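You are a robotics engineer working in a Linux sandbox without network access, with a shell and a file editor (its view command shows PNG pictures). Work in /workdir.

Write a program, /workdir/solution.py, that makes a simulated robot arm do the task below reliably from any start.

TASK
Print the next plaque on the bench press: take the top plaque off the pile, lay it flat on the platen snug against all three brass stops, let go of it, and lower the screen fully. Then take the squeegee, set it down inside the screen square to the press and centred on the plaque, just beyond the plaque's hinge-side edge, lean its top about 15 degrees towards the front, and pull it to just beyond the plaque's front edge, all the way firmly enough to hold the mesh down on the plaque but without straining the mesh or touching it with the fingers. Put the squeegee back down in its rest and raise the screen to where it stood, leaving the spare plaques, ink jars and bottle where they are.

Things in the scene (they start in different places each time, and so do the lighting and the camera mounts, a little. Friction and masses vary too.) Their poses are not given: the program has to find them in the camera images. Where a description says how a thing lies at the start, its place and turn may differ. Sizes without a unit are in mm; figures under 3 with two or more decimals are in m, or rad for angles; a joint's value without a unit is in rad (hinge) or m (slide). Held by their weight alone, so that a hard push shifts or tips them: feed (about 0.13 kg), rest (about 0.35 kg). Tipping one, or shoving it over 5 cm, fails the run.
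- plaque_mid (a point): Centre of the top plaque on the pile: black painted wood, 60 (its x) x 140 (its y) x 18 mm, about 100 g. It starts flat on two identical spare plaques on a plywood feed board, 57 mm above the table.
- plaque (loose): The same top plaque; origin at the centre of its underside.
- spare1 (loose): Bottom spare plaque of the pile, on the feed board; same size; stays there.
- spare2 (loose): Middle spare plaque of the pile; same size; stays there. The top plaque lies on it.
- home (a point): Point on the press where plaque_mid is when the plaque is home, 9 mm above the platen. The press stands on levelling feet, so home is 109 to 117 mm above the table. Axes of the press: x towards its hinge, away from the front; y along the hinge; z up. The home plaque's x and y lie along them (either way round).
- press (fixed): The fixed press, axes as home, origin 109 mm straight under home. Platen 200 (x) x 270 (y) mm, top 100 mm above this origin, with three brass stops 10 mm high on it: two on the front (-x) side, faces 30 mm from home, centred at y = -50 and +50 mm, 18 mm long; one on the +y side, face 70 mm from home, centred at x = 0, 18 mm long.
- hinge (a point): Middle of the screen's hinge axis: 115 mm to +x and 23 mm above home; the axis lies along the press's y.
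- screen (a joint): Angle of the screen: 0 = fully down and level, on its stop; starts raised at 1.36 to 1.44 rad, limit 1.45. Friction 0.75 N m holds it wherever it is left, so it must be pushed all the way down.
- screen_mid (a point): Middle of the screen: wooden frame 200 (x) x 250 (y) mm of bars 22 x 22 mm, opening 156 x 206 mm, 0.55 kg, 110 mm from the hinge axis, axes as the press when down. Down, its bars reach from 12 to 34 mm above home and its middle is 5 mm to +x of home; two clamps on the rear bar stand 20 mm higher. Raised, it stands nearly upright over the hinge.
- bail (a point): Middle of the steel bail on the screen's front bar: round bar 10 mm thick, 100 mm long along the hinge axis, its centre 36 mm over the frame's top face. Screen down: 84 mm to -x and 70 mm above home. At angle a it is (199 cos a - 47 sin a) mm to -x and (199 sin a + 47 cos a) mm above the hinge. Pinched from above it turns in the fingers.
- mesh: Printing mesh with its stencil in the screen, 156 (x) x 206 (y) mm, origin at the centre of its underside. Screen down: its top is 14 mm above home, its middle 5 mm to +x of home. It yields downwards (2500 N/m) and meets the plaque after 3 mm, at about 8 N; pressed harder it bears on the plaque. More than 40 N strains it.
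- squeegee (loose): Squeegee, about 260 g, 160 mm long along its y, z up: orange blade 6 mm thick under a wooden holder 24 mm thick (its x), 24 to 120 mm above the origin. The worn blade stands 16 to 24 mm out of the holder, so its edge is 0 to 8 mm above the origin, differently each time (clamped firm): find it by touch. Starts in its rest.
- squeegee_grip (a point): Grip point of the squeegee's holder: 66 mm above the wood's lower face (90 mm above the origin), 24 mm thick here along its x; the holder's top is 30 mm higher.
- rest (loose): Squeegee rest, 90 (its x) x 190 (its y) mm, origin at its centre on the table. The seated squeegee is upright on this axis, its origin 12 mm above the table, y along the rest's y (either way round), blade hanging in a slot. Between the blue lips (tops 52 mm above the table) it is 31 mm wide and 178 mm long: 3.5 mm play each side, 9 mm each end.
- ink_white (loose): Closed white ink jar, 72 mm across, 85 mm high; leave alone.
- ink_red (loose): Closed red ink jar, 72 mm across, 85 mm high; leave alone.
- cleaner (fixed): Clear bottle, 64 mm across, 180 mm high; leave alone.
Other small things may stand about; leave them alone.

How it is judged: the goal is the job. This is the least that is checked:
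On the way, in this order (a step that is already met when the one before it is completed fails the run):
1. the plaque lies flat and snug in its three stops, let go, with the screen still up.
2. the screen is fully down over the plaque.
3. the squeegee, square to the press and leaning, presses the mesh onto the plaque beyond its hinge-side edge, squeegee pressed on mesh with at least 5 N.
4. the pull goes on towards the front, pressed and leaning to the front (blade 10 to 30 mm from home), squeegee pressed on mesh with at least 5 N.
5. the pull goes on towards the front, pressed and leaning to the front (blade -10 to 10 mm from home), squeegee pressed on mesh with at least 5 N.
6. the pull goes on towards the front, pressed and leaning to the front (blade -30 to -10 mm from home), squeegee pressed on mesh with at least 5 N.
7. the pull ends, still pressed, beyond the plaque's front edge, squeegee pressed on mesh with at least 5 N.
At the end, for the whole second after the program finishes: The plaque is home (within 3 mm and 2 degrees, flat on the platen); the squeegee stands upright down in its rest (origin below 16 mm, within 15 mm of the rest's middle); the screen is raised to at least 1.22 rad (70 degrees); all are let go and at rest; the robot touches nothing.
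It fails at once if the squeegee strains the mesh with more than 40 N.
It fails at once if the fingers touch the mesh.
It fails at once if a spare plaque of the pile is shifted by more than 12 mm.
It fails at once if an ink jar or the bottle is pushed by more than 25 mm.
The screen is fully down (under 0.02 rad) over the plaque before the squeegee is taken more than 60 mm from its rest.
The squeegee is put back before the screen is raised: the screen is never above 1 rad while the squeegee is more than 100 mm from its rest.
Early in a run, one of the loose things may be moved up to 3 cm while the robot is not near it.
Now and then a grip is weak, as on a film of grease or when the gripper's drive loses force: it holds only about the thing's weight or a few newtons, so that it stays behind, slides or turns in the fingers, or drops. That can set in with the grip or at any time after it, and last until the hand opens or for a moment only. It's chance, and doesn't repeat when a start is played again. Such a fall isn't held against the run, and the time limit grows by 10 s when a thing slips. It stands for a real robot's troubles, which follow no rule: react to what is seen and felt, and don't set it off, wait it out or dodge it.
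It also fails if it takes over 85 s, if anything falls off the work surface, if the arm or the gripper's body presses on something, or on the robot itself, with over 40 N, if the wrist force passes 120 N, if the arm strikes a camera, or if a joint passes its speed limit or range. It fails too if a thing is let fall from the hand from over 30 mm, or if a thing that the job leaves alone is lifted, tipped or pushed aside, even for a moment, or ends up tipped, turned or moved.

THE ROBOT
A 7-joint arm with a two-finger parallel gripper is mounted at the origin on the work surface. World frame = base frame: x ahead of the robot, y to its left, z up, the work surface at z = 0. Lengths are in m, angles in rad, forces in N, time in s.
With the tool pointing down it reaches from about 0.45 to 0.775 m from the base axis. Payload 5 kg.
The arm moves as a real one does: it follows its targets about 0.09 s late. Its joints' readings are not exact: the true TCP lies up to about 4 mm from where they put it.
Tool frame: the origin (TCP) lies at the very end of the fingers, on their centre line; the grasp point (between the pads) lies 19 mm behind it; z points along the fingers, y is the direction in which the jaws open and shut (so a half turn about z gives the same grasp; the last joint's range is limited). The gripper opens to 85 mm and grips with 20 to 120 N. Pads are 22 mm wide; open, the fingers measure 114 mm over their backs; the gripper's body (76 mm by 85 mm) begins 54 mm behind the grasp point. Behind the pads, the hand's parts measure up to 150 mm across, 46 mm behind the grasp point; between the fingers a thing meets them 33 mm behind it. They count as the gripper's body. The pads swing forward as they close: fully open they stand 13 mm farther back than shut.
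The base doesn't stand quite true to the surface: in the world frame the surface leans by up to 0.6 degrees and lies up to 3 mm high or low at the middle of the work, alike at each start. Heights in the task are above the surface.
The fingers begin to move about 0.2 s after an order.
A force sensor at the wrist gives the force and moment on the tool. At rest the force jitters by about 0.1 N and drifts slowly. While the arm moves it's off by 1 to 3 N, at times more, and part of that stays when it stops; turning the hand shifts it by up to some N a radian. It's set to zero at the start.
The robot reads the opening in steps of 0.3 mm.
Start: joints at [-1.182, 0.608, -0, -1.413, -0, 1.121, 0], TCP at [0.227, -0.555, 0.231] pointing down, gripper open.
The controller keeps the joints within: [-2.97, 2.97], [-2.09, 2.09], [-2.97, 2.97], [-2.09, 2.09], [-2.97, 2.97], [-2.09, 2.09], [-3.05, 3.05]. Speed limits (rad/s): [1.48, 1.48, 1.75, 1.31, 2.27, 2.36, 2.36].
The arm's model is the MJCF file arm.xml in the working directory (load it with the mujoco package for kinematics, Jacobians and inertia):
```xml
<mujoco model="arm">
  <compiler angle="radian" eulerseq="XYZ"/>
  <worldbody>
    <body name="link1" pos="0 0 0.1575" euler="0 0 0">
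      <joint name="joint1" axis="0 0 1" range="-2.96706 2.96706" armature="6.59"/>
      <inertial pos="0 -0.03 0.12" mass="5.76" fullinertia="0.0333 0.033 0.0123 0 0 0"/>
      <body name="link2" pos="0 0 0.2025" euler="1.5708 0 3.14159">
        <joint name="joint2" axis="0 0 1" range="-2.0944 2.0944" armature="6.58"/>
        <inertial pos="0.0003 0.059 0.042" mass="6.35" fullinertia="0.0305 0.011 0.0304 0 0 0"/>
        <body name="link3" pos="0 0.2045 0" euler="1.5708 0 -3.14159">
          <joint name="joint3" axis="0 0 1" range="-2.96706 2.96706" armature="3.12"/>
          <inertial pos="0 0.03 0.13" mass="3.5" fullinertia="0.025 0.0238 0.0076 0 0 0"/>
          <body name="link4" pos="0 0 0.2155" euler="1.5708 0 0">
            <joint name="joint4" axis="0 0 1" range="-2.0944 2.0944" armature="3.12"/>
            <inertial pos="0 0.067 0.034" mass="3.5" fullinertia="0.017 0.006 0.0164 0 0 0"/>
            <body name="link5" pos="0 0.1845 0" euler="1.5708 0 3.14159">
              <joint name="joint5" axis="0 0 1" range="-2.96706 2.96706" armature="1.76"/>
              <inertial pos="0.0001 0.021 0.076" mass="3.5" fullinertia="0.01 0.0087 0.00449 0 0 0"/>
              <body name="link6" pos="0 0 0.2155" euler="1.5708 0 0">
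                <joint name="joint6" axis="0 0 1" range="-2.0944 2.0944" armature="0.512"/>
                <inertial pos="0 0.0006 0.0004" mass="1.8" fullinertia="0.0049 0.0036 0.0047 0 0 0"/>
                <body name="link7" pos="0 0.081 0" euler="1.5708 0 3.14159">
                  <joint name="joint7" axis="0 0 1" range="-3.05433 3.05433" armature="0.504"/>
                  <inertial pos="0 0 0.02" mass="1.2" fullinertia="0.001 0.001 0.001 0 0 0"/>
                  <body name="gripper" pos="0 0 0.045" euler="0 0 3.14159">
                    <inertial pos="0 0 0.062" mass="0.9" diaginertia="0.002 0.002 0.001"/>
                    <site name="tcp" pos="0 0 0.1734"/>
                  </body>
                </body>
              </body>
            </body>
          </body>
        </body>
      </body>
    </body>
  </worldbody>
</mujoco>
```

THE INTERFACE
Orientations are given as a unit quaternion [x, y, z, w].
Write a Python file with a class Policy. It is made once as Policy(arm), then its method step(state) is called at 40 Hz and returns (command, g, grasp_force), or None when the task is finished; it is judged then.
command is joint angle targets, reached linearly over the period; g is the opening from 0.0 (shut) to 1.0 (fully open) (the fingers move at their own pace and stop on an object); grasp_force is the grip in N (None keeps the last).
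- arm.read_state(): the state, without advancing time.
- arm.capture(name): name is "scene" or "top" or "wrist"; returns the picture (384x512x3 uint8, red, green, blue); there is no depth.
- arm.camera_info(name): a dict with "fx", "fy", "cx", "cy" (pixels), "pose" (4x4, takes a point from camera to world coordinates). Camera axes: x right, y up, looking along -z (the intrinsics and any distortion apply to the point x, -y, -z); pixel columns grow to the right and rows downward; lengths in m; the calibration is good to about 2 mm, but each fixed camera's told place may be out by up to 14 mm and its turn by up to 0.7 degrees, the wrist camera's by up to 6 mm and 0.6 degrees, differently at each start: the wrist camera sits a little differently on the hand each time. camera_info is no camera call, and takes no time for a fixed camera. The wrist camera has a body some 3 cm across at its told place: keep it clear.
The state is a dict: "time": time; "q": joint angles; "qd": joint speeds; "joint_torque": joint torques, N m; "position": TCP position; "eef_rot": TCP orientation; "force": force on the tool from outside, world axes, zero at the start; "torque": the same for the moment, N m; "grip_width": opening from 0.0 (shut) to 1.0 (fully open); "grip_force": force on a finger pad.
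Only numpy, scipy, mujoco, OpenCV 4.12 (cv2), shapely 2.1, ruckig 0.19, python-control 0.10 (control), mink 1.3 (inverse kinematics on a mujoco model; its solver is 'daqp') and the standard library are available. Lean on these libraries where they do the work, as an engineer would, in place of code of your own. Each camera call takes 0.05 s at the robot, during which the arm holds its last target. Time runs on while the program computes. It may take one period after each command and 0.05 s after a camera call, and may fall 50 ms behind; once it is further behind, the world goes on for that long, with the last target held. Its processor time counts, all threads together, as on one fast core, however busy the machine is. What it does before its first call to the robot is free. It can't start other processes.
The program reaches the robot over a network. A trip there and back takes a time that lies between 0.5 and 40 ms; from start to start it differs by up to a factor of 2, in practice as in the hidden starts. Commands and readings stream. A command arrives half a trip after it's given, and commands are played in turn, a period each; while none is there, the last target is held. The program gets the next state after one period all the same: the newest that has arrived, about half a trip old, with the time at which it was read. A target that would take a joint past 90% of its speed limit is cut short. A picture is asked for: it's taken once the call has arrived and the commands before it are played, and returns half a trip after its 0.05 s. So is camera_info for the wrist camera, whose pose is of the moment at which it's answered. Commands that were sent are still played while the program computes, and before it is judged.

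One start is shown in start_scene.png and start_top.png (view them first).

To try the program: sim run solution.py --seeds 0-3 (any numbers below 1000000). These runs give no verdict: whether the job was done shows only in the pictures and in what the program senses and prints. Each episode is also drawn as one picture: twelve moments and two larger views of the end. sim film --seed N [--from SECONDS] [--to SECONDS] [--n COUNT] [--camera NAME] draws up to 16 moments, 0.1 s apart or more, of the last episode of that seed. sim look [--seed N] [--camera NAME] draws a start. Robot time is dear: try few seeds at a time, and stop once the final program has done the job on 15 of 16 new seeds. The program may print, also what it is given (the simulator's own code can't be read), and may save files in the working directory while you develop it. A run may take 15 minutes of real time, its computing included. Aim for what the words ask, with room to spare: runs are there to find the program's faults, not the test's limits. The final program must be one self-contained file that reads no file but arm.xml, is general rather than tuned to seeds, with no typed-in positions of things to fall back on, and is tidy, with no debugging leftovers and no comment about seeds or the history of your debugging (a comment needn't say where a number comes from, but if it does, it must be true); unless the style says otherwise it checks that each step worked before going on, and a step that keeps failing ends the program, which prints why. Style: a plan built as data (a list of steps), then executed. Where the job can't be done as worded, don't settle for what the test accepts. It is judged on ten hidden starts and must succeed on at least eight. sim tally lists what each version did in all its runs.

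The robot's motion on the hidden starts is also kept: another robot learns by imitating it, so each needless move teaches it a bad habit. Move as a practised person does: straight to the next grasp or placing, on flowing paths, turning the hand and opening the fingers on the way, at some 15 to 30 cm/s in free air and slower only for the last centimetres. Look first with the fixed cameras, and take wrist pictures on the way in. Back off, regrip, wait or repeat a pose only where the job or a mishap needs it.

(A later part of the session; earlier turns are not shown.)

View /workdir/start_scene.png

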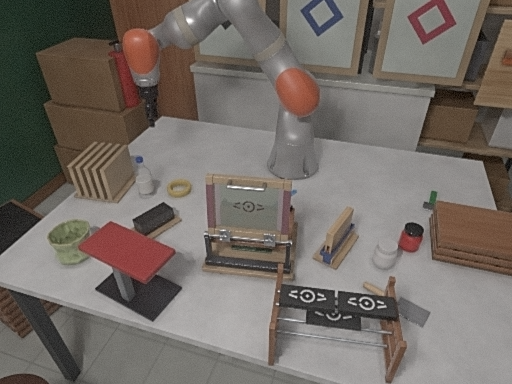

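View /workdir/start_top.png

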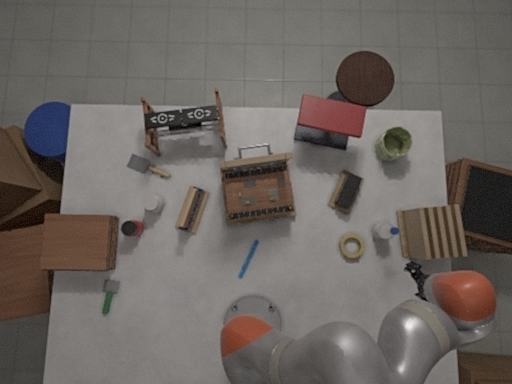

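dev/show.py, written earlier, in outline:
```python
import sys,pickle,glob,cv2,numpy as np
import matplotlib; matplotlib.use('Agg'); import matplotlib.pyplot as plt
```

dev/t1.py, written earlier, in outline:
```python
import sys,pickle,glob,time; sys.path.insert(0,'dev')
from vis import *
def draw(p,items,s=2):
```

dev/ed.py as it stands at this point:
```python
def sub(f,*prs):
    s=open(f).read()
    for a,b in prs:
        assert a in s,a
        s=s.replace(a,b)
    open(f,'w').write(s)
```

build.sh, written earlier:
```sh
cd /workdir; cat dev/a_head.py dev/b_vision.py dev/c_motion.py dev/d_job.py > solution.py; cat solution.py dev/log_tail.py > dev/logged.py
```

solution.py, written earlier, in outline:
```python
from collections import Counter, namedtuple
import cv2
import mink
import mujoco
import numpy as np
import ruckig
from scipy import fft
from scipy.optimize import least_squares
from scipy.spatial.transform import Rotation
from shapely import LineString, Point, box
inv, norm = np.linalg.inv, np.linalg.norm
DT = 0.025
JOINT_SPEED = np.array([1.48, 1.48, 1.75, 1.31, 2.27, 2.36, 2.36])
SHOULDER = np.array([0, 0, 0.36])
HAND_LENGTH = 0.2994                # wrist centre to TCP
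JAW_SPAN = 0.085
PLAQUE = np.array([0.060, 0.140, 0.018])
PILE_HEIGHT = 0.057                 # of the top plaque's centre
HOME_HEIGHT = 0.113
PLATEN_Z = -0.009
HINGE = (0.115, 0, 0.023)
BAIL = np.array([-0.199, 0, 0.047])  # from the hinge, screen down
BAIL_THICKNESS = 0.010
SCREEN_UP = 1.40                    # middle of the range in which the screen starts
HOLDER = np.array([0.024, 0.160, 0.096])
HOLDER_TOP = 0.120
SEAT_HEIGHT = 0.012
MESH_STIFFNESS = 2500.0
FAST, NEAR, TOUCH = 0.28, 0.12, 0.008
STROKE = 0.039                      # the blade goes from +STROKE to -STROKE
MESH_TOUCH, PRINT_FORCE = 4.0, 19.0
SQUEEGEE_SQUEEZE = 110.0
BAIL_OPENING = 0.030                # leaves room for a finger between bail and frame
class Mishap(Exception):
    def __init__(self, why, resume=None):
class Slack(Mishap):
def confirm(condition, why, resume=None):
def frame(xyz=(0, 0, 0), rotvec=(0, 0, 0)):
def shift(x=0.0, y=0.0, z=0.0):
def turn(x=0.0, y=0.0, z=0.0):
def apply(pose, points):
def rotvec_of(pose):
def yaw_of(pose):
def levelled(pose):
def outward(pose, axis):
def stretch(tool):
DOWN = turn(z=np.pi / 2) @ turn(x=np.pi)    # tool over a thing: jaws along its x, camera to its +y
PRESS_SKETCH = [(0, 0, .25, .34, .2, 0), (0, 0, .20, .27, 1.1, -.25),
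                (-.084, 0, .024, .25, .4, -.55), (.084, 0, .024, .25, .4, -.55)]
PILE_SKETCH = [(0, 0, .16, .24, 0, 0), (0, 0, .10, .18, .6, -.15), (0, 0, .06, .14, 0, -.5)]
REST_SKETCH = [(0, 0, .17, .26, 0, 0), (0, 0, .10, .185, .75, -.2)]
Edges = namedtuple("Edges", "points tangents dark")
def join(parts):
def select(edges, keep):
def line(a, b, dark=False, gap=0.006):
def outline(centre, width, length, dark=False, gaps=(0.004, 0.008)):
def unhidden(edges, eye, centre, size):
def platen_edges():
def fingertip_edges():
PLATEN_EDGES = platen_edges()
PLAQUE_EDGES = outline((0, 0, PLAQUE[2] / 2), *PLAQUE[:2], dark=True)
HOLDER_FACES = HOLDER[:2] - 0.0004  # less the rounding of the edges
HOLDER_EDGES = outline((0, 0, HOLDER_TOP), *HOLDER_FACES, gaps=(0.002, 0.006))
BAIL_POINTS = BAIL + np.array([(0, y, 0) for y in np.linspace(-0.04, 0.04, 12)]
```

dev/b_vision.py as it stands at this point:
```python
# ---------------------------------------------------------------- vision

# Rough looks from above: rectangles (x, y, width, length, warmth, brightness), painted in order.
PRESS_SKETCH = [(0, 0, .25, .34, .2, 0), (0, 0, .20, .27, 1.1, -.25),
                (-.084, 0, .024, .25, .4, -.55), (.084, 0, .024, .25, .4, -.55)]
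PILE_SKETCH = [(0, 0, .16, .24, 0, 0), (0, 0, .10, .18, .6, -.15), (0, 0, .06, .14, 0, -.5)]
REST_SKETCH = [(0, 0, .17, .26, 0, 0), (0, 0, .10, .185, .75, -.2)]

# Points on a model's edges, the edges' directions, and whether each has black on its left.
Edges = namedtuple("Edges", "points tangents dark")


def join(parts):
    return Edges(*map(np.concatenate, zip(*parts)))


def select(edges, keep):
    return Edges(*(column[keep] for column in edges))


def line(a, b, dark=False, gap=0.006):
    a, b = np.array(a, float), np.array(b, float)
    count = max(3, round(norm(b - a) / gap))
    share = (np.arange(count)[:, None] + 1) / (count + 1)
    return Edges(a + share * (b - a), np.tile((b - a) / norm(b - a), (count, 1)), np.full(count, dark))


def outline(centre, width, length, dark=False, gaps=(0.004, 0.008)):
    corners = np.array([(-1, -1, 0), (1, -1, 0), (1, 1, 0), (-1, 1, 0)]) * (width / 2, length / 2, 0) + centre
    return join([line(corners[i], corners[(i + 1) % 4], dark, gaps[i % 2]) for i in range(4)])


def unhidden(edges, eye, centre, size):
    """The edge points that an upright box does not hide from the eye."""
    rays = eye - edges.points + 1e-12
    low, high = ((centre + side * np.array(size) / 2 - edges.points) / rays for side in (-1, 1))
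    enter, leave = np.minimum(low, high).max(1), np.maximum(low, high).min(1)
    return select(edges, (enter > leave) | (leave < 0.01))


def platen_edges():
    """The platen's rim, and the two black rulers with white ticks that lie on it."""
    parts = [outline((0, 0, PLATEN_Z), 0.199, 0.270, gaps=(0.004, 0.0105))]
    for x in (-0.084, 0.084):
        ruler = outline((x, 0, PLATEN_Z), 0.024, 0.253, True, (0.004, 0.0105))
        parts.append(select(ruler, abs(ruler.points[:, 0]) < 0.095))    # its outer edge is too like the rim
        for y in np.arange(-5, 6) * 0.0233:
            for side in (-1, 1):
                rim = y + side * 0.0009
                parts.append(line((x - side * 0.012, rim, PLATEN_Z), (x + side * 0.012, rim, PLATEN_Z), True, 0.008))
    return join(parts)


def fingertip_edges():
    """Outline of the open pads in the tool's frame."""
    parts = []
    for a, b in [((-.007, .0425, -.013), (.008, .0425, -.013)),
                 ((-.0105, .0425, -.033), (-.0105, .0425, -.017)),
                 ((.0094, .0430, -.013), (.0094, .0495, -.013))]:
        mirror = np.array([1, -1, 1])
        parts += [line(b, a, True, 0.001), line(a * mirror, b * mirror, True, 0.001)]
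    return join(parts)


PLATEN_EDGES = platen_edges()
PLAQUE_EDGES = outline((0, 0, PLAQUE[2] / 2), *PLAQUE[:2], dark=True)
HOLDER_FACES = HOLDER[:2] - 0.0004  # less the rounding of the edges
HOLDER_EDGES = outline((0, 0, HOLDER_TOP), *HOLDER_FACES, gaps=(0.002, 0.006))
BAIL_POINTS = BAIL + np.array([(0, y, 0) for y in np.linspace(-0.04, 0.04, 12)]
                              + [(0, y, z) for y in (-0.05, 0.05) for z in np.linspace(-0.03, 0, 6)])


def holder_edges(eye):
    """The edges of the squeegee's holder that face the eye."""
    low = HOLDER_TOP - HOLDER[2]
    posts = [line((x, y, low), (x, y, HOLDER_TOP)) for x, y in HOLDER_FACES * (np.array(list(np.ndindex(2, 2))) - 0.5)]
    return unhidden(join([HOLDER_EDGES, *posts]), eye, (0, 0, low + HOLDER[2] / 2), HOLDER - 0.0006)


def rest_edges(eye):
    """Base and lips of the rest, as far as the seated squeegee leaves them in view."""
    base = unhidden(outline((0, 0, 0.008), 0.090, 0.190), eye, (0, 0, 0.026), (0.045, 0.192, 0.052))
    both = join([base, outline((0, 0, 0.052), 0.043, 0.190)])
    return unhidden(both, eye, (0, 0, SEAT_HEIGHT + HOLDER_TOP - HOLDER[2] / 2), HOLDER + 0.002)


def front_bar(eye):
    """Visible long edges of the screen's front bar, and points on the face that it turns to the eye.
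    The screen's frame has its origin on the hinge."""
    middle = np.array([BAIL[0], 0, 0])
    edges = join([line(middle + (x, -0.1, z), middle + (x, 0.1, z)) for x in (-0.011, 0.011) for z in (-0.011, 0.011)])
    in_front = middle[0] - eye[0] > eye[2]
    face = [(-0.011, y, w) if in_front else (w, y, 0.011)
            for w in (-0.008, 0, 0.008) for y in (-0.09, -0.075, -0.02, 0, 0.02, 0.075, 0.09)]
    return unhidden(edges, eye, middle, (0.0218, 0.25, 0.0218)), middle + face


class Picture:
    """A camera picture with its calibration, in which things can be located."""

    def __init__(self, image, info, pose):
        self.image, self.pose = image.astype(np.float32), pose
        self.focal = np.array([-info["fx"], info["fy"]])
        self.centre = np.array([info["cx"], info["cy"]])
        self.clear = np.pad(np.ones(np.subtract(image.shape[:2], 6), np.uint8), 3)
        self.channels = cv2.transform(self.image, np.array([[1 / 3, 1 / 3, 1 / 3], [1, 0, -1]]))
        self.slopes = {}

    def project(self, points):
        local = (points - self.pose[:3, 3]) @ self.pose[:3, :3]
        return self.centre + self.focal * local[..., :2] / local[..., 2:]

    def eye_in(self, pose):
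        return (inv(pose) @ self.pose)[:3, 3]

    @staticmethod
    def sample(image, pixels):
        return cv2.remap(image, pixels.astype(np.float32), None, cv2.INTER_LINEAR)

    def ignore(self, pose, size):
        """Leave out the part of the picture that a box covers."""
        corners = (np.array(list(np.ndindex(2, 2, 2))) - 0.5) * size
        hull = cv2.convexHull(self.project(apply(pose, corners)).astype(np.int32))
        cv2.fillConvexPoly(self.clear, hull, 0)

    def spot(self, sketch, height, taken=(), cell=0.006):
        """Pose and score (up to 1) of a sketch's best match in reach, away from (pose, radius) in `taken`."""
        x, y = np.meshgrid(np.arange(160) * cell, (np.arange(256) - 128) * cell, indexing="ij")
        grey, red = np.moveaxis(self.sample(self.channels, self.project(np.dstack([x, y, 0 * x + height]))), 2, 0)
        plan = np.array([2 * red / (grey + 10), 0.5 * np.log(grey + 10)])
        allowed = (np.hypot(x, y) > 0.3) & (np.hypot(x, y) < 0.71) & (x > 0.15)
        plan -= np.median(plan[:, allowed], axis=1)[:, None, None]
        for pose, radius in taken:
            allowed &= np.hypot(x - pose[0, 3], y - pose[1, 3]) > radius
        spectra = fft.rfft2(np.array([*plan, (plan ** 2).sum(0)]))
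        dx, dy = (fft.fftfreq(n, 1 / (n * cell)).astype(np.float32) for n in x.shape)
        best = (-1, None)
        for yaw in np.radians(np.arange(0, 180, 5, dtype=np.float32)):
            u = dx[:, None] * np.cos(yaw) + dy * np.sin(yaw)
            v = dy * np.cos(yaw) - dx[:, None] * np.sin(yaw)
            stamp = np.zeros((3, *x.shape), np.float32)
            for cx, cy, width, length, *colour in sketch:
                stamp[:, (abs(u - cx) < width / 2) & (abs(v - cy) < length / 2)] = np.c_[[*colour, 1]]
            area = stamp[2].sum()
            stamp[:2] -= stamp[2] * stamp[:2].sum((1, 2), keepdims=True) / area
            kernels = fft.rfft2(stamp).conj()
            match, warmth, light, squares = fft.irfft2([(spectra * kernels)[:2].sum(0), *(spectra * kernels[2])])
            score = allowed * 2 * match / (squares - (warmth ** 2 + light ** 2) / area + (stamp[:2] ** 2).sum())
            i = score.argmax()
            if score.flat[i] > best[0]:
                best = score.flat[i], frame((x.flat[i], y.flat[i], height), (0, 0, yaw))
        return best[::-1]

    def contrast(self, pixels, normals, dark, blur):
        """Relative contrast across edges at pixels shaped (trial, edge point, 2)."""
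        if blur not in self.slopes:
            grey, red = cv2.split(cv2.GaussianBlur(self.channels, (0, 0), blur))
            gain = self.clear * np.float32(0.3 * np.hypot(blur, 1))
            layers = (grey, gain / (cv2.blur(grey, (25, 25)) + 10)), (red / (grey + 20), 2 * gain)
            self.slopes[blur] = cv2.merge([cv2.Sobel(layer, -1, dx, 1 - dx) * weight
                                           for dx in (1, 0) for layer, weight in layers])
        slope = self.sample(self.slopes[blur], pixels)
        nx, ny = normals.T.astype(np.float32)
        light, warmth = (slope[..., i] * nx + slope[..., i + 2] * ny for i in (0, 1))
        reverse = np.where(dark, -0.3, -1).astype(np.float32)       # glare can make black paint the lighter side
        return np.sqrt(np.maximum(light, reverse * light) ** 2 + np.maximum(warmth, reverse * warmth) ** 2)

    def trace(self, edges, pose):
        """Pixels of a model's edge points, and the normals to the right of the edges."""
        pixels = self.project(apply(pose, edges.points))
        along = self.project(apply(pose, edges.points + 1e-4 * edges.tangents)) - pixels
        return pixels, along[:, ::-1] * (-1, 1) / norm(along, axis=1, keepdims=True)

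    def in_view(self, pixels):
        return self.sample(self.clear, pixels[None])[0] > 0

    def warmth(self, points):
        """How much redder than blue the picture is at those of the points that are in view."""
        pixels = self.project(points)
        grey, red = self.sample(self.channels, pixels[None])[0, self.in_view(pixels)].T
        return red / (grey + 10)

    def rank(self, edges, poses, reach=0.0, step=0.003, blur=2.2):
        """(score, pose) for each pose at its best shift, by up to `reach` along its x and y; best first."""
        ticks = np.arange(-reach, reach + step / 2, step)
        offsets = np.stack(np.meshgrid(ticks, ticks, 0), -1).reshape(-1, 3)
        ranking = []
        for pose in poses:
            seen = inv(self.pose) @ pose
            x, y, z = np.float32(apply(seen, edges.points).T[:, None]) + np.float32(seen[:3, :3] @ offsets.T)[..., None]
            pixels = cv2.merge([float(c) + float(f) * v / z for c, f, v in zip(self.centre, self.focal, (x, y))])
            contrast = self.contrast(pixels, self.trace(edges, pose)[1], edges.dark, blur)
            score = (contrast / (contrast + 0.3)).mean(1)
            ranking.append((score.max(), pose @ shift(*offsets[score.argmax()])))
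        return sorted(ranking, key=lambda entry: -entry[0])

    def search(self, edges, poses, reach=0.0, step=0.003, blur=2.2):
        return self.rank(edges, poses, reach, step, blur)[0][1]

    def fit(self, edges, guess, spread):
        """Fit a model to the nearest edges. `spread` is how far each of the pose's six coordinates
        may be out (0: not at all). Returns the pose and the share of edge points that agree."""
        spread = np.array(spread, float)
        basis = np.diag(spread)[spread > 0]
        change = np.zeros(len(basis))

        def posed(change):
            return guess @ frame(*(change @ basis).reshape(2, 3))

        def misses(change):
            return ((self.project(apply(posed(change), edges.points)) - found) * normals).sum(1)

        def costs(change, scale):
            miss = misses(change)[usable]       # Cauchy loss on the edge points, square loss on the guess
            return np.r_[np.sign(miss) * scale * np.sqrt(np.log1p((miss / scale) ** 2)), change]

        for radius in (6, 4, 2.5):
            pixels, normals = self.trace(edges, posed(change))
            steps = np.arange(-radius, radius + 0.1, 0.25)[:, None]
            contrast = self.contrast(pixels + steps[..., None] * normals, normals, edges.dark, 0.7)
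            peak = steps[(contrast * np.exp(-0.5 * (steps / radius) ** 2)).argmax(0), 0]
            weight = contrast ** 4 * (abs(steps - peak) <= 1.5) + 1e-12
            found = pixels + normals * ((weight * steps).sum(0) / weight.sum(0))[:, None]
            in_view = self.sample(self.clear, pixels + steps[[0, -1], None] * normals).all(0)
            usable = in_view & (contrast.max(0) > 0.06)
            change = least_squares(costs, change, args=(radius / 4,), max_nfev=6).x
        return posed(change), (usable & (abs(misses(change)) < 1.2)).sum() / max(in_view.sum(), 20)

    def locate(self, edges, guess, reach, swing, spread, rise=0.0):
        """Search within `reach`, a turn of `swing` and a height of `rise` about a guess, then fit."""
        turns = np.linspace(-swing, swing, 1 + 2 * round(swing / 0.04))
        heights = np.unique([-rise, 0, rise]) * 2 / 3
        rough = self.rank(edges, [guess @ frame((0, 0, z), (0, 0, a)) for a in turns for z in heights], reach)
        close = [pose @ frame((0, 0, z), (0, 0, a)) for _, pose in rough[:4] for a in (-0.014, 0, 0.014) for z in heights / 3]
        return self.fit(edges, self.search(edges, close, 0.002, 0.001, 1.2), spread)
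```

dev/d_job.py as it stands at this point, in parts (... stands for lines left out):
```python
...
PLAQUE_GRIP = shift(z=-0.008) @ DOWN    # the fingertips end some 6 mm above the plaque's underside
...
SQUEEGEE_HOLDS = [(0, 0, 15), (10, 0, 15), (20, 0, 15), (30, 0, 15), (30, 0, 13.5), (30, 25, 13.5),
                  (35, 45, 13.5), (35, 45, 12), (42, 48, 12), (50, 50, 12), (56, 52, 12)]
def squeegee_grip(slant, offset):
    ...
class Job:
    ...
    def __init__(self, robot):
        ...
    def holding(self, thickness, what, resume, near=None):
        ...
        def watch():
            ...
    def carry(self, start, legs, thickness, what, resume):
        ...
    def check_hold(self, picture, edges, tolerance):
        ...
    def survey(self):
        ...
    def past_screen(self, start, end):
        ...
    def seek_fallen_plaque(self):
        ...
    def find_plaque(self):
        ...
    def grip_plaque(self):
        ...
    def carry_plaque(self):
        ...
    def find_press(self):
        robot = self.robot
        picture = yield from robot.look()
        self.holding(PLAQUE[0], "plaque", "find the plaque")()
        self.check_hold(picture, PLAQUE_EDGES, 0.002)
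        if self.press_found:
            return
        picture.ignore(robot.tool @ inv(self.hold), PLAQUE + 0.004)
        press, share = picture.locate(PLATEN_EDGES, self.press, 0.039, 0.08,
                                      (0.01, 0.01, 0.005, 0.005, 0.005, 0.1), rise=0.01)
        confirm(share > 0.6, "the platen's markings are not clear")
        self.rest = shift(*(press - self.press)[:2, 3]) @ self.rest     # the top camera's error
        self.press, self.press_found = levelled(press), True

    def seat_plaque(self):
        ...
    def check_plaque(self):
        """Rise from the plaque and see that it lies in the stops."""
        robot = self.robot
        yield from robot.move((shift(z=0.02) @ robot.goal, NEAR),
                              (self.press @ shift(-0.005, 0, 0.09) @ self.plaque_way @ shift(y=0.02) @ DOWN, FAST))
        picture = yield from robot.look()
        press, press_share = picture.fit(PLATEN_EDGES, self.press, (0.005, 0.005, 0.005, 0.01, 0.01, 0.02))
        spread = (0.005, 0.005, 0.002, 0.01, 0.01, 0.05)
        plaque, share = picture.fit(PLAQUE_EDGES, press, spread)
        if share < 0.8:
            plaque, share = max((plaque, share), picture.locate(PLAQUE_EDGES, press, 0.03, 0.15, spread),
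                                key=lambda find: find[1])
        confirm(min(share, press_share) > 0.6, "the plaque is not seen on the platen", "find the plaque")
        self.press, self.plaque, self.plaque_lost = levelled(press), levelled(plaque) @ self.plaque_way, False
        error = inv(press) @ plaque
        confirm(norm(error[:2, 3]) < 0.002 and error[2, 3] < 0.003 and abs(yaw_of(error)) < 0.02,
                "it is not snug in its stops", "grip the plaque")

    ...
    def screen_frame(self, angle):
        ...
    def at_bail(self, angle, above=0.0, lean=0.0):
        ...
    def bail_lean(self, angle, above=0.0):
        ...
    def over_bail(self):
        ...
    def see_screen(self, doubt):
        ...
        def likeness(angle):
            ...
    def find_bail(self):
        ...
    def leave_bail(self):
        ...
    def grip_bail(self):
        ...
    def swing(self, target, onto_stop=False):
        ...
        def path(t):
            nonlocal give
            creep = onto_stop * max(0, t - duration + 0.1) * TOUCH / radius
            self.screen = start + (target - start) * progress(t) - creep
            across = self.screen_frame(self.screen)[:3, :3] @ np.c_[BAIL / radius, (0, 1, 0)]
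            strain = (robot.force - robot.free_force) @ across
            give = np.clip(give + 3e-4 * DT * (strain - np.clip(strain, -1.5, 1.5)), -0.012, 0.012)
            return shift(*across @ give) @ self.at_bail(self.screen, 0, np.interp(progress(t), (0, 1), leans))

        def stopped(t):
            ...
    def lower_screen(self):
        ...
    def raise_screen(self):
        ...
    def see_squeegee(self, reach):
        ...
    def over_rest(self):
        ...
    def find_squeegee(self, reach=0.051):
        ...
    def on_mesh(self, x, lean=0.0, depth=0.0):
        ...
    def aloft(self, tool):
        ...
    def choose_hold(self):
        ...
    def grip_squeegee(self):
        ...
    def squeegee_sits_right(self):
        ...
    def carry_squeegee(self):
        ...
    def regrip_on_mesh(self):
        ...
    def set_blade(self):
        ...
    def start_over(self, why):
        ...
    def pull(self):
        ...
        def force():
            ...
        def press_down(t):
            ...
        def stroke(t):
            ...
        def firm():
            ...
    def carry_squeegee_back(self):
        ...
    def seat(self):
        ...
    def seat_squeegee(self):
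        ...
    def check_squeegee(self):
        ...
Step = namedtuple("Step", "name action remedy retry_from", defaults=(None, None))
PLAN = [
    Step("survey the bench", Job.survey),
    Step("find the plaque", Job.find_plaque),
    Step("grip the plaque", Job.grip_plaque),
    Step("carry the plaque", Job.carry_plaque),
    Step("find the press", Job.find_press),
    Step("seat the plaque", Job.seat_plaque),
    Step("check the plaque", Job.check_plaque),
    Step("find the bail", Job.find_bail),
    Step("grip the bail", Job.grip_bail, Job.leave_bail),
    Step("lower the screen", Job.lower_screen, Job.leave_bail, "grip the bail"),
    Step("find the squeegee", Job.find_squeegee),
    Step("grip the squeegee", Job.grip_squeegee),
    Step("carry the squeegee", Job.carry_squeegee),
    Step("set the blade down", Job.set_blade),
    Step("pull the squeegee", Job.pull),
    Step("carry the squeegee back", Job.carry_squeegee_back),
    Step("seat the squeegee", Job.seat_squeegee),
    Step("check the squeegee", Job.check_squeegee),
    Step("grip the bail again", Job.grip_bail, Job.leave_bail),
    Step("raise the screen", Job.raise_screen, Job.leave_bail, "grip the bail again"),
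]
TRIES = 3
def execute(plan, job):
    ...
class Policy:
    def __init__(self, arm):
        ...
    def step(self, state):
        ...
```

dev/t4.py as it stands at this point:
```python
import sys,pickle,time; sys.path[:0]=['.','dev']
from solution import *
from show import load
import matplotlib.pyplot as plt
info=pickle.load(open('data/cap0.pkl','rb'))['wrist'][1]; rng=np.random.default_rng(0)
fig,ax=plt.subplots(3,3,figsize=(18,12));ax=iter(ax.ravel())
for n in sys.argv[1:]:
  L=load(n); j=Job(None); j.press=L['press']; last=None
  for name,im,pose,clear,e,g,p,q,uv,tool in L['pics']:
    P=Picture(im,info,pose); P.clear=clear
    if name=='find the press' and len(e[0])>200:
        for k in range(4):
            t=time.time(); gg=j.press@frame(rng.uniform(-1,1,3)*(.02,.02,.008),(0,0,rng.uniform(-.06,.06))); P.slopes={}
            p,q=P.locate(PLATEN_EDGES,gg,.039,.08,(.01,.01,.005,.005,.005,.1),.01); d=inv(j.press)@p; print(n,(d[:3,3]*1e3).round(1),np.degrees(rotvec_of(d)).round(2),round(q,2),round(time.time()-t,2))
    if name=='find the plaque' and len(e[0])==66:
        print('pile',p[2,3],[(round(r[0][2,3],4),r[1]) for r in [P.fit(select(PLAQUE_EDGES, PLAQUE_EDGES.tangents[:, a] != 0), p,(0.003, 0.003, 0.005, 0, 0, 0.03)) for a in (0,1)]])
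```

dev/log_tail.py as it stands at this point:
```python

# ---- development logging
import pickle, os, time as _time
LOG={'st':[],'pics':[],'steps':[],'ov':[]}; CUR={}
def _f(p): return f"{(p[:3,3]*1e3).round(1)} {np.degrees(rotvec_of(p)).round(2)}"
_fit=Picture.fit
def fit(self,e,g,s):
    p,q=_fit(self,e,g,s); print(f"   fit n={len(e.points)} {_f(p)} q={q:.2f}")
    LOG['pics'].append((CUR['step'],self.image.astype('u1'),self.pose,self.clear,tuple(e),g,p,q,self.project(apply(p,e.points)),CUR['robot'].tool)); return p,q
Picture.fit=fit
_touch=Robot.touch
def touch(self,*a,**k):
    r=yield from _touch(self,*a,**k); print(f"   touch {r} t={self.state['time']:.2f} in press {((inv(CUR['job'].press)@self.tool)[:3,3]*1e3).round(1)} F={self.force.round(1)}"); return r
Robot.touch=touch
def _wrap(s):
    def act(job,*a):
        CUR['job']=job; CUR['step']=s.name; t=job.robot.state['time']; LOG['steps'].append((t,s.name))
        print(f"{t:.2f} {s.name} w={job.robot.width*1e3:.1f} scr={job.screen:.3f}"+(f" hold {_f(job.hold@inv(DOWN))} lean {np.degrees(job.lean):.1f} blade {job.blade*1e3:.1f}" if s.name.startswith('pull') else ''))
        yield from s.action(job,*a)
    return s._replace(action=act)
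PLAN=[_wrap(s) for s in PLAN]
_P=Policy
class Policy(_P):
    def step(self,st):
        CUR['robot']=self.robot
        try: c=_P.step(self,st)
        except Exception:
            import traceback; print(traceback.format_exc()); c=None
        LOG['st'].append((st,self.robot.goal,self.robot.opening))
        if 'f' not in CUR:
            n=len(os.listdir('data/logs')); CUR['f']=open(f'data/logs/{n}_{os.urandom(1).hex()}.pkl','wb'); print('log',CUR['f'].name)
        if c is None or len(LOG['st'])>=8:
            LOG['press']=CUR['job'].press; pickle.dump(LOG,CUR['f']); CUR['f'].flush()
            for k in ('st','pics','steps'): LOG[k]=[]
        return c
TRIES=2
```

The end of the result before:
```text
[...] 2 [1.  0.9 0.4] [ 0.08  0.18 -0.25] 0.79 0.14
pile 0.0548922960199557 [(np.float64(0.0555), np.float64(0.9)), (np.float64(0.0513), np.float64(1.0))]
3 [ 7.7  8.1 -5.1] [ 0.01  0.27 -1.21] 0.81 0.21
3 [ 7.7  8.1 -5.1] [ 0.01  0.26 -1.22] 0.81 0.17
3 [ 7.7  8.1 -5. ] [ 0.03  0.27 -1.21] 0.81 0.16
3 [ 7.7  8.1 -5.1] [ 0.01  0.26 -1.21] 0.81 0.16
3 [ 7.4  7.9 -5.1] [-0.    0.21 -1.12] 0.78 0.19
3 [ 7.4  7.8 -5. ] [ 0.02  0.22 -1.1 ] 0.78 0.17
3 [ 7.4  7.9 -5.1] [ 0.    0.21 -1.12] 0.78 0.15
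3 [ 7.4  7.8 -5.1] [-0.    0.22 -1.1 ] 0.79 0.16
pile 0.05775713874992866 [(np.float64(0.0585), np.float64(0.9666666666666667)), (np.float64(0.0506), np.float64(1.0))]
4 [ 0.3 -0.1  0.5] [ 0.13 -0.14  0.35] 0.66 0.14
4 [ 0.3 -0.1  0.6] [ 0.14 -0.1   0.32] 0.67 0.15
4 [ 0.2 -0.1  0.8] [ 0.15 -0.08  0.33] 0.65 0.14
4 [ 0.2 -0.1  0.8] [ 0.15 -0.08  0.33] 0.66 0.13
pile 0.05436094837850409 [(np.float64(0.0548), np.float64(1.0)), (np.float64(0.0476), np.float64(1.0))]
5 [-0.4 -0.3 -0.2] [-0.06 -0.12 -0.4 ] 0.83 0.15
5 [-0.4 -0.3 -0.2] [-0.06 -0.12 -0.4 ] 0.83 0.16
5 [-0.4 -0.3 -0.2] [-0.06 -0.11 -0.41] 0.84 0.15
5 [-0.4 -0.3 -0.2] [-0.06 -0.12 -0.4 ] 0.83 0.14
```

```bash
cd /workdir; cat > dev/t6.py <<'E'
import sys,pickle,time; sys.path[:0]=['.','dev']
from solution import *
from show import load
from t1 import draw
info=pickle.load(open('data/cap0.pkl','rb'))['wrist'][1]
L=load('4')
for name,im,pose,clear,e,g,p,q,uv,tool in L['pics']:
    P=Picture(im,info,pose); P.clear=clear
    if name=='find the press' and len(e[0])>200:
        for tl in (.005,.01,.03):
          p,q=P.locate(PLATEN_EDGES,L['press'],.039,.08,(.01,.01,.005,tl,tl,.1),.01); d=inv(L['press'])@p; print((d[:3,3]*1e3).round(1),np.degrees(rotvec_of(d)).round(2),round(q,2))
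          if tl==.005: cv2.imwrite('pics/w.png',draw(P,[(PLATEN_EDGES,p)],4)[200:1200,100:1800])
E
python dev/t6.py
```

View /workdir/pics/w.png

```text
[ 0.3 -0.1  0.7] [ 0.17 -0.1   0.34] 0.66
[ 0.5 -0.1  2.4] [0.47 0.77 0.31] 0.64
[ 1.  -0.3  3.3] [1.54 1.3  0.39] 0.69
```

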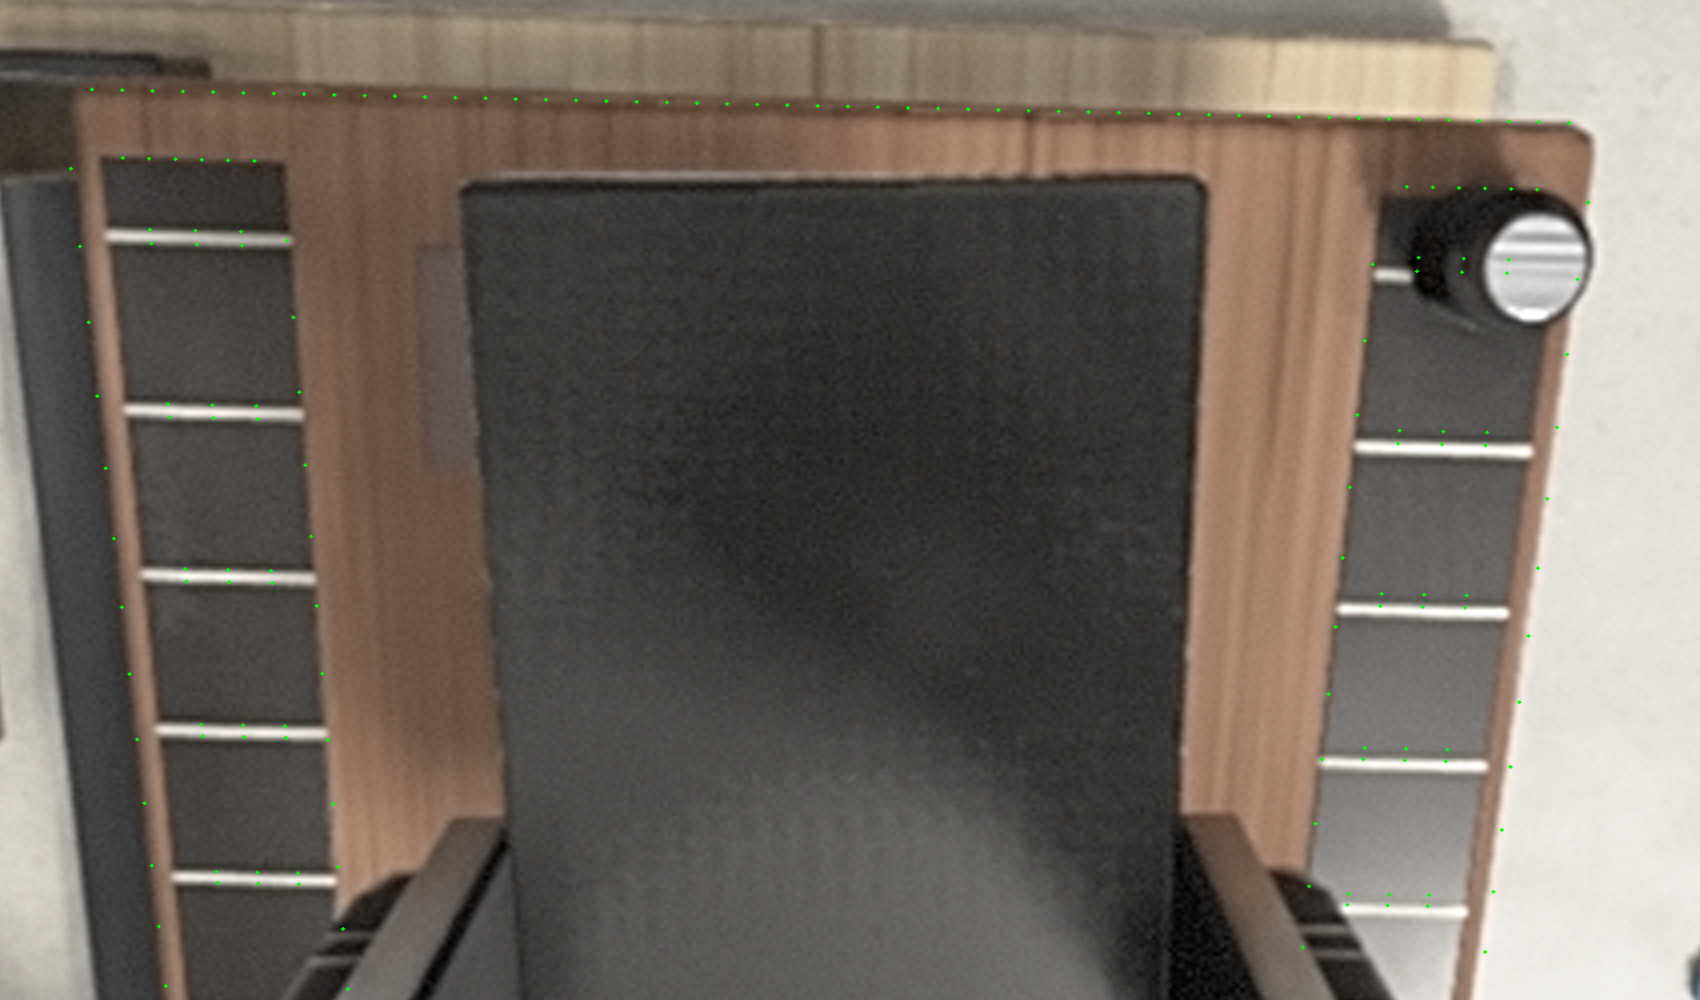

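```bash
cd /workdir; python - <<'E'
import sys; sys.path.insert(0,'dev')
from ed import sub
sub('dev/b_vision.py',("PLAQUE_EDGES = outline((0, 0, PLAQUE[2] / 2), *PLAQUE[:2], dark=True)\nHOLDER_FACES = HOLDER[:2] - 0.0004  # less the rounding of the edges\n",
"RULER_EDGES = select(PLATEN_EDGES, abs(PLATEN_EDGES.points[:, 1]) < 0.11)    # without the bevelled ends\nPLAQUE_EDGES = outline((0, 0, PLAQUE[2] / 2), *PLAQUE[:2] - BEVEL, dark=True)\n"),
("PLATEN_EDGES = platen_edges()","BEVEL = 0.0004      # rounded edges make a face look this much smaller\nPLATEN_EDGES = platen_edges()"),("*HOLDER_FACES,","*HOLDER[:2] - BEVEL,"),
("    posts = [line((x, y, low), (x, y, HOLDER_TOP)) for x, y in HOLDER_FACES * (np.array(list(np.ndindex(2, 2))) - 0.5)]","    corners = (HOLDER[:2] - BEVEL) * (np.array(list(np.ndindex(2, 2))) - 0.5)\n    posts = [line((x, y, low), (x, y, HOLDER_TOP)) for x, y in corners]"))
sub('dev/d_job.py',("""        press, share = picture.locate(PLATEN_EDGES, self.press, 0.039, 0.08,
                                      (0.01, 0.01, 0.005, 0.005, 0.005, 0.1), rise=0.01)
        confirm(share > 0.6, "the platen's markings are not clear")
""","""        spread = (0.01, 0.01, 0.005, 0.005, 0.005, 0.1)
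        press, share = picture.locate(PLATEN_EDGES, self.press, 0.039, 0.08, spread, rise=0.01)
        if share < 0.62:
            press, share = picture.locate(PLATEN_EDGES, press @ turn(z=0.02), 0.03, 0.08, spread, rise=0.01)
        confirm(share > 0.55, "the platen's markings are not clear")
        press, _ = picture.fit(RULER_EDGES, levelled(press), spread)
"""),("picture.fit(PLATEN_EDGES, self.press","picture.fit(RULER_EDGES, self.press"),("3e-4 * DT * (strain","5e-4 * DT * (strain"))
sub('dev/t4.py',("; d=inv(j.press)@p;","; p,q2=P.fit(RULER_EDGES,levelled(p),(.01,.01,.005,.005,.005,.1)); d=inv(j.press)@p;"),("round(q,2),","round(q,2),round(q2,2),"))
sub('dev/log_tail.py',("import pickle, os, time as _time","import pickle, os\nnp.set_printoptions(suppress=True)"))
E
sh dev/build.sh; python dev/t4.py 2 3 4 5 2>&1 | grep -v -i warn; sim run dev/logged.py --seeds 29,58,21
```

```text
pile 0.052484908918720596 [(np.float64(0.0536), np.float64(1.0)), (np.float64(0.0519), np.float64(1.0))]
2 [1.  1.  0.2] [ 0.05  0.12 -0.29] 0.74 1.0 0.18
2 [1.  1.  0.2] [ 0.05  0.12 -0.29] 0.74 1.0 0.17
2 [1.  1.  0.2] [ 0.05  0.11 -0.29] 0.79 1.0 0.18
2 [1.  1.  0.2] [ 0.05  0.11 -0.29] 0.79 1.0 0.16
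pile 0.0548922960199557 [(np.float64(0.0562), np.float64(0.9)), (np.float64(0.0528), np.float64(1.0))]
3 [ 7.7  8.3 -5.3] [ 0.    0.13 -1.32] 0.81 1.0 0.18
3 [ 7.7  8.3 -5.3] [ 0.01  0.13 -1.32] 0.81 1.0 0.15
3 [ 7.7  8.3 -5.3] [ 0.    0.13 -1.32] 0.81 1.0 0.15
3 [ 7.7  8.3 -5.3] [ 0.    0.13 -1.32] 0.81 1.0 0.16
3 [ 7.4  8.  -5.4] [-0.01  0.14 -1.17] 0.78 1.0 0.17
3 [ 7.4  8.  -5.3] [-0.01  0.14 -1.17] 0.78 1.0 0.17
3 [ 7.4  8.  -5.4] [-0.01  0.14 -1.17] 0.78 1.0 0.17
3 [ 7.4  8.  -5.4] [-0.01  0.14 -1.17] 0.79 1.0 0.18
pile 0.05775713874992866 [(np.float64(0.0592), np.float64(0.9666666666666667)), (np.float64(0.0522), np.float64(1.0))]
4 [ 1.1  1.  -0.1] [ 0.15 -0.03 -0.12] 0.66 1.0 0.16
4 [ 1.1  1.  -0.1] [ 0.15 -0.03 -0.12] 0.67 1.0 0.2
4 [ 1.1  1.  -0.1] [ 0.15 -0.03 -0.12] 0.65 1.0 0.16
4 [ 1.1  1.  -0.1] [ 0.15 -0.03 -0.12] 0.66 1.0 0.18
pile 0.05436094837850409 [(np.float64(0.0555), np.float64(1.0)), (np.float64(0.0493), np.float64(1.0))]
5 [ 0.5 -1.4 -0.6] [-0.04  0.08  0.08] 0.83 0.98 0.19
5 [ 0.5 -1.4 -0.6] [-0.04  0.09  0.07] 0.83 0.98 0.2
5 [ 0.5 -1.4 -0.6] [-0.04  0.08  0.08] 0.84 0.98 0.18
5 [ 0.5 -1.4 -0.6] [-0.04  0.08  0.08] 0.83 0.98 0.18
seed 29: ran (47.99 s, 0.45 s of it while the program computed)
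  peaks (forces smoothed over 0.04 s; joint_speed as a share of its limit): {'wrist_N': 21.04, 'joint_speed': 0.73}
  printed:
    0.00 survey the bench w=84.9 scr=1.400
       fit n=76 [-4.8  1.5 -5.6] [ 0.    0.   -0.55] q=1.00
    log data/logs/6_26.pkl
    0.34 find the plaque w=84.9 scr=1.400
       fit n=64 [ 531.5 -300.1   55.7] [  0.     0.   -82.11] q=0.95
       fit n=30 [ 531.6 -300.1   56.2] [  0.     0.   -82.02] q=0.90
       fit n=34 [ 531.5 -300.1   52.8] [  0.     0.   -82.06] q=1.00
    2.36 grip the plaque w=84.9 scr=1.400
    3.91 carry the plaque w=58.8 scr=1.400
    6.23 find the press w=58.5 scr=1.400
       fit n=64 [401.4 -41.5 174.6] [  0.    -0.48 174.86] q=1.00
       fit n=356 [427.5   6.8 107.9] [ 0.01  0.19 -5.99] q=0.74
       fit n=196 [427.9   7.5 107.5] [ 0.04  0.23 -6.29] q=1.00
    6.38 seat the plaque w=58.5 scr=1.400
       touch True t=7.74 in press [ 5.  -7.1 -6.4] F=[-0.9 -0.6  8. ]
       touch True t=8.47 in press [-1.1 -7.1 -5.7] F=[ 5.5 -1.2 -1.5]
       touch True t=8.97 in press [-1.  -4.2 -5.7] F=[ 0.2 -6.9 -0.3]
    9.27 check the plaque w=69.1 scr=1.400
       fit n=196 [426.7   7.1 107.7] [ 0.3   0.22 -6.13] q=1.00
       fit n=64 [426.8   5.8 108.9] [ 0.2   0.24 -6.17] q=0.91
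    10.26 find the bail w=74.0 scr=1.400
    11.97 grip the bail w=30.1 scr=1.385
    13.18 lower the screen w=9.1 scr=1.385
    16.07 find the squeegee w=19.9 scr=0.000
       fit n=104 [370.3 371.9  -3.9] [  0.     0.   -86.15] q=0.93
       fit n=78 [372.5 371.3  12.4] [  0.    0.  -85.9] q=0.81
    18.29 grip the squeegee w=60.0 scr=0.000
    20.77 carry the squeegee w=22.5 scr=0.000
    23.40 set the blade down w=22.5 scr=0.000
       fit n=110 [465.4   0.1 149.2] [-1.35  0.2  -6.01] q=0.88
       touch True t=24.07 in press [ 38.9  37.9 113.6] F=[-1.4 -0.1  2.5]
    24.07 pull the squeegee w=22.5 scr=0.000 hold [ 0.  38.  93.9] [-42.  -0.  -0.] lean 12.0 blade -7.3
       fit n=110 [441.    4.5 130.6] [-2.09  0.1  -6.41] q=0.81
    Trying again to pull the squeegee: the mesh was not held down.
    29.41 set the blade down w=21.9 scr=0.000
       fit n=110 [465.4   4.6 144.2] [-1.13  0.41 -5.87] q=0.81
       touch True t=30.00 in press [ 39.   38.  113.6] F=[-1.9  0.6  2.4]
    30.00 pull the squeegee w=21.9 scr=0.000 hold [ 0.  38.  93.9] [-42.  -0.  -0.] lean 12.0 blade -7.3
    32.60 carry the squeegee back w=21.9 scr=0.000
    35.45 seat the squeegee w=21.9 scr=0.000
       fit n=110 [373.1 372.3  77.7] [  0.     0.5  -85.76] q=0.56
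       fit n=110 [373.2 372.6  66.6] [  0.17   0.29 -85.91] q=0.95
       touch True t=38.84 in press [-60.7 362.9   7.7] F=[-0.1  0.2  2.7]
    39.14 check the squeegee w=32.5 scr=0.000
       fit n=126 [370.1 371.3  -3.9] [  0.     0.   -86.15] q=0.92
       fit n=78 [371.1 372.2  11.2] [  0.     0.   -85.99] q=0.97
    41.06 grip the bail again w=60.0 scr=0.000
    43.63 raise the screen w=9.1 scr=0.000
    The plaque is printed.
seed 58: ran (18.39 s, 0.44 s of it while the program computed)
  peaks (forces smoothed over 0.04 s; joint_speed as a share of its limit): {'wrist_N': 77.31, 'joint_speed': 0.72}
  printed:
    0.00 survey the bench w=84.9 scr=1.400
       fit n=76 [ 1.3 -1.2 -2.6] [ 0.    0.   -0.26] q=1.00
    log data/logs/7_de.pkl
    0.41 find the plaque w=84.9 scr=1.400
       fit n=64 [473.3 356.9  59.5] [  0.     0.   -87.93] q=0.77
       fit n=30 [473.3 356.9  59.6] [  0.     0.   -87.69] q=0.97
       fit n=34 [473.3 357.   58.2] [  0.     0.   -88.46] q=0.62
    4.43 grip the plaque w=84.9 scr=1.400
    5.96 carry the plaque w=58.2 scr=1.400
    8.18 find the press w=58.2 scr=1.400
       fit n=64 [439.   -2.  168.3] [-1.36  0.05 -5.12] q=0.50
       fit n=64 [439.2  -0.  155.2] [16.45 -0.76 -5.48] q=0.58
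       fit n=356 [441.2 -40.9 106.4] [ 0.3   0.31 -7.23] q=0.80
       fit n=196 [441.3 -41.4 105.3] [-0.05  0.22 -7.15] q=0.95
    8.30 seat the plaque w=58.2 scr=1.400
       touch True t=9.25 in press [ 4.8 -4.8 -0.3] F=[-8.2  5.5 80.7]
       touch True t=9.40 in press [ 5.1 -5.  -0.2] F=[-0.3  1.3 -0.6]
       touch True t=10.62 in press [5.1 5.2 0.4] F=[-0.2 -3.9 -0.4]
    10.93 check the plaque w=68.8 scr=1.400
       fit n=196 [441.4 -40.4 105.5] [-0.18  0.49 -7.28] q=1.00
       fit n=64 [445.6 -40.1 107.2] [ 0.26  0.51 -7.38] q=0.94
    Trying again to check the plaque: it is not snug in its stops.
    11.89 grip the plaque w=74.0 scr=1.400
    13.32 carry the plaque w=58.8 scr=1.400
    13.79 find the press w=58.5 scr=1.400
       fit n=64 [445.3 -40.2 125.6] [ 0.65 -0.04 -7.59] q=0.91
    13.91 seat the plaque w=58.5 scr=1.400
       touch True t=14.73 in press [ 5. -5. -6.] F=[-5.3  2.5 23.9]
       touch True t=14.96 in press [ 4.6 -5.  -5.4] F=[ 0.4  1.9 -1.2]
       touch True t=15.78 in press [ 4.7  1.2 -5.3] F=[-0.7 -3.4 -0.4]
    16.08 check the plaque w=69.1 scr=1.400
       fit n=196 [441.4 -40.4 105.5] [-0.2   0.51 -7.29] q=1.00
       fit n=64 [445.1 -39.2 108. ] [ 0.06  0.53 -7.05] q=0.95
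    Stopped: could not check the plaque: it is not snug in its stops.
seed 21: ran (40.06 s, 0.47 s of it while the program computed)
  peaks (forces smoothed over 0.04 s; joint_speed as a share of its limit): {'wrist_N': 53.34, 'joint_speed': 0.74}
  printed:
    0.00 survey the bench w=84.9 scr=1.400
       fit n=76 [ 0.3  1.2 -4.1] [0.  0.  0.1] q=1.00
    log data/logs/8_d4.pkl
    0.42 find the plaque w=84.9 scr=1.400
       fit n=64 [545.1 274.1  52.1] [  -0.     -0.   -109.64] q=1.00
       fit n=30 [545.1 274.1  52.2] [  -0.     -0.   -110.03] q=1.00
       fit n=34 [545.1 274.1  51.5] [  -0.     -0.   -109.56] q=1.00
    4.26 grip the plaque w=84.9 scr=1.400
    5.81 carry the plaque w=58.5 scr=1.400
    8.01 find the press w=58.5 scr=1.400
       fit n=64 [587.   42.  174.1] [ -0.18   0.04 -10.06] q=0.97
       fit n=356 [583.1 -15.  108.6] [  0.07  -0.05 -10.02] q=0.71
       fit n=196 [583.5 -16.  108.1] [-0.    0.09 -9.64] q=1.00
    8.11 seat the plaque w=58.5 scr=1.400
       touch True t=9.32 in press [ 5.  -5.  -5.2] F=[-0.3 -0.4  1.7]
       touch True t=9.88 in press [ 1.1 -5.  -4.5] F=[ 5.1 -1.3 -1.7]
       touch True t=10.68 in press [ 1.2  0.8 -4.5] F=[-0.5 -4.4 -0.3]
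    10.97 check the plaque w=67.9 scr=1.400
       fit n=196 [583.7 -14.8 108.4] [-0.14  0.16 -9.83] q=1.00
       fit n=64 [584.3 -14.  109.5] [-0.1   0.28 -9.93] q=0.98
    11.97 find the bail w=74.0 scr=1.400
    13.76 grip the bail w=30.1 scr=1.380
    14.96 lower the screen w=9.1 scr=1.380
    17.23 find the squeegee w=18.4 scr=0.000
       fit n=126 [ 370.2 -251.1   -2.2] [  0.     0.   -83.95] q=0.93
       fit n=78 [ 369.4 -251.1   11.3] [  0.     0.   -83.87] q=1.00
    19.13 grip the squeegee w=60.0 scr=0.000
    20.88 carry the squeegee w=22.2 scr=0.000
    23.50 set the blade down w=22.2 scr=0.000
       fit n=78 [622.  -21.3 150.7] [ 0.37 -0.03 -9.75] q=0.97
       touch True t=24.60 in press [ 39.   -0.  104.9] F=[-0.7 -0.9  1.3]
    24.60 pull the squeegee w=22.2 scr=0.000 hold [ 0. -0. 90.] [0. 0. 0.] lean 15.0 blade -2.5
    27.50 carry the squeegee back w=22.2 scr=0.000
    30.32 seat the squeegee w=22.2 scr=0.000
       fit n=78 [ 369.  -251.1   78. ] [ -0.17   0.17 -83.78] q=1.00
       touch True t=31.88 in press [-170.  -269.3   -6.8] F=[-1.8 -0.1  7.4]
    32.18 check the squeegee w=31.9 scr=0.000
       fit n=126 [ 370.4 -250.7   -2.2] [  0.     0.   -83.97] q=0.92
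       fit n=78 [ 370.4 -250.9   11.7] [  0.     0.   -83.84] q=0.99
    33.38 grip the bail again w=60.0 scr=0.000
    35.66 raise the screen w=9.1 scr=0.000
    The plaque is printed.
seed 21 drawn, picture: /workdir/pics/film_22_21.png
seed 29 drawn, picture: /workdir/pics/film_22_29.png
seed 58 drawn, picture: /workdir/pics/film_22_58.png
3 run
```

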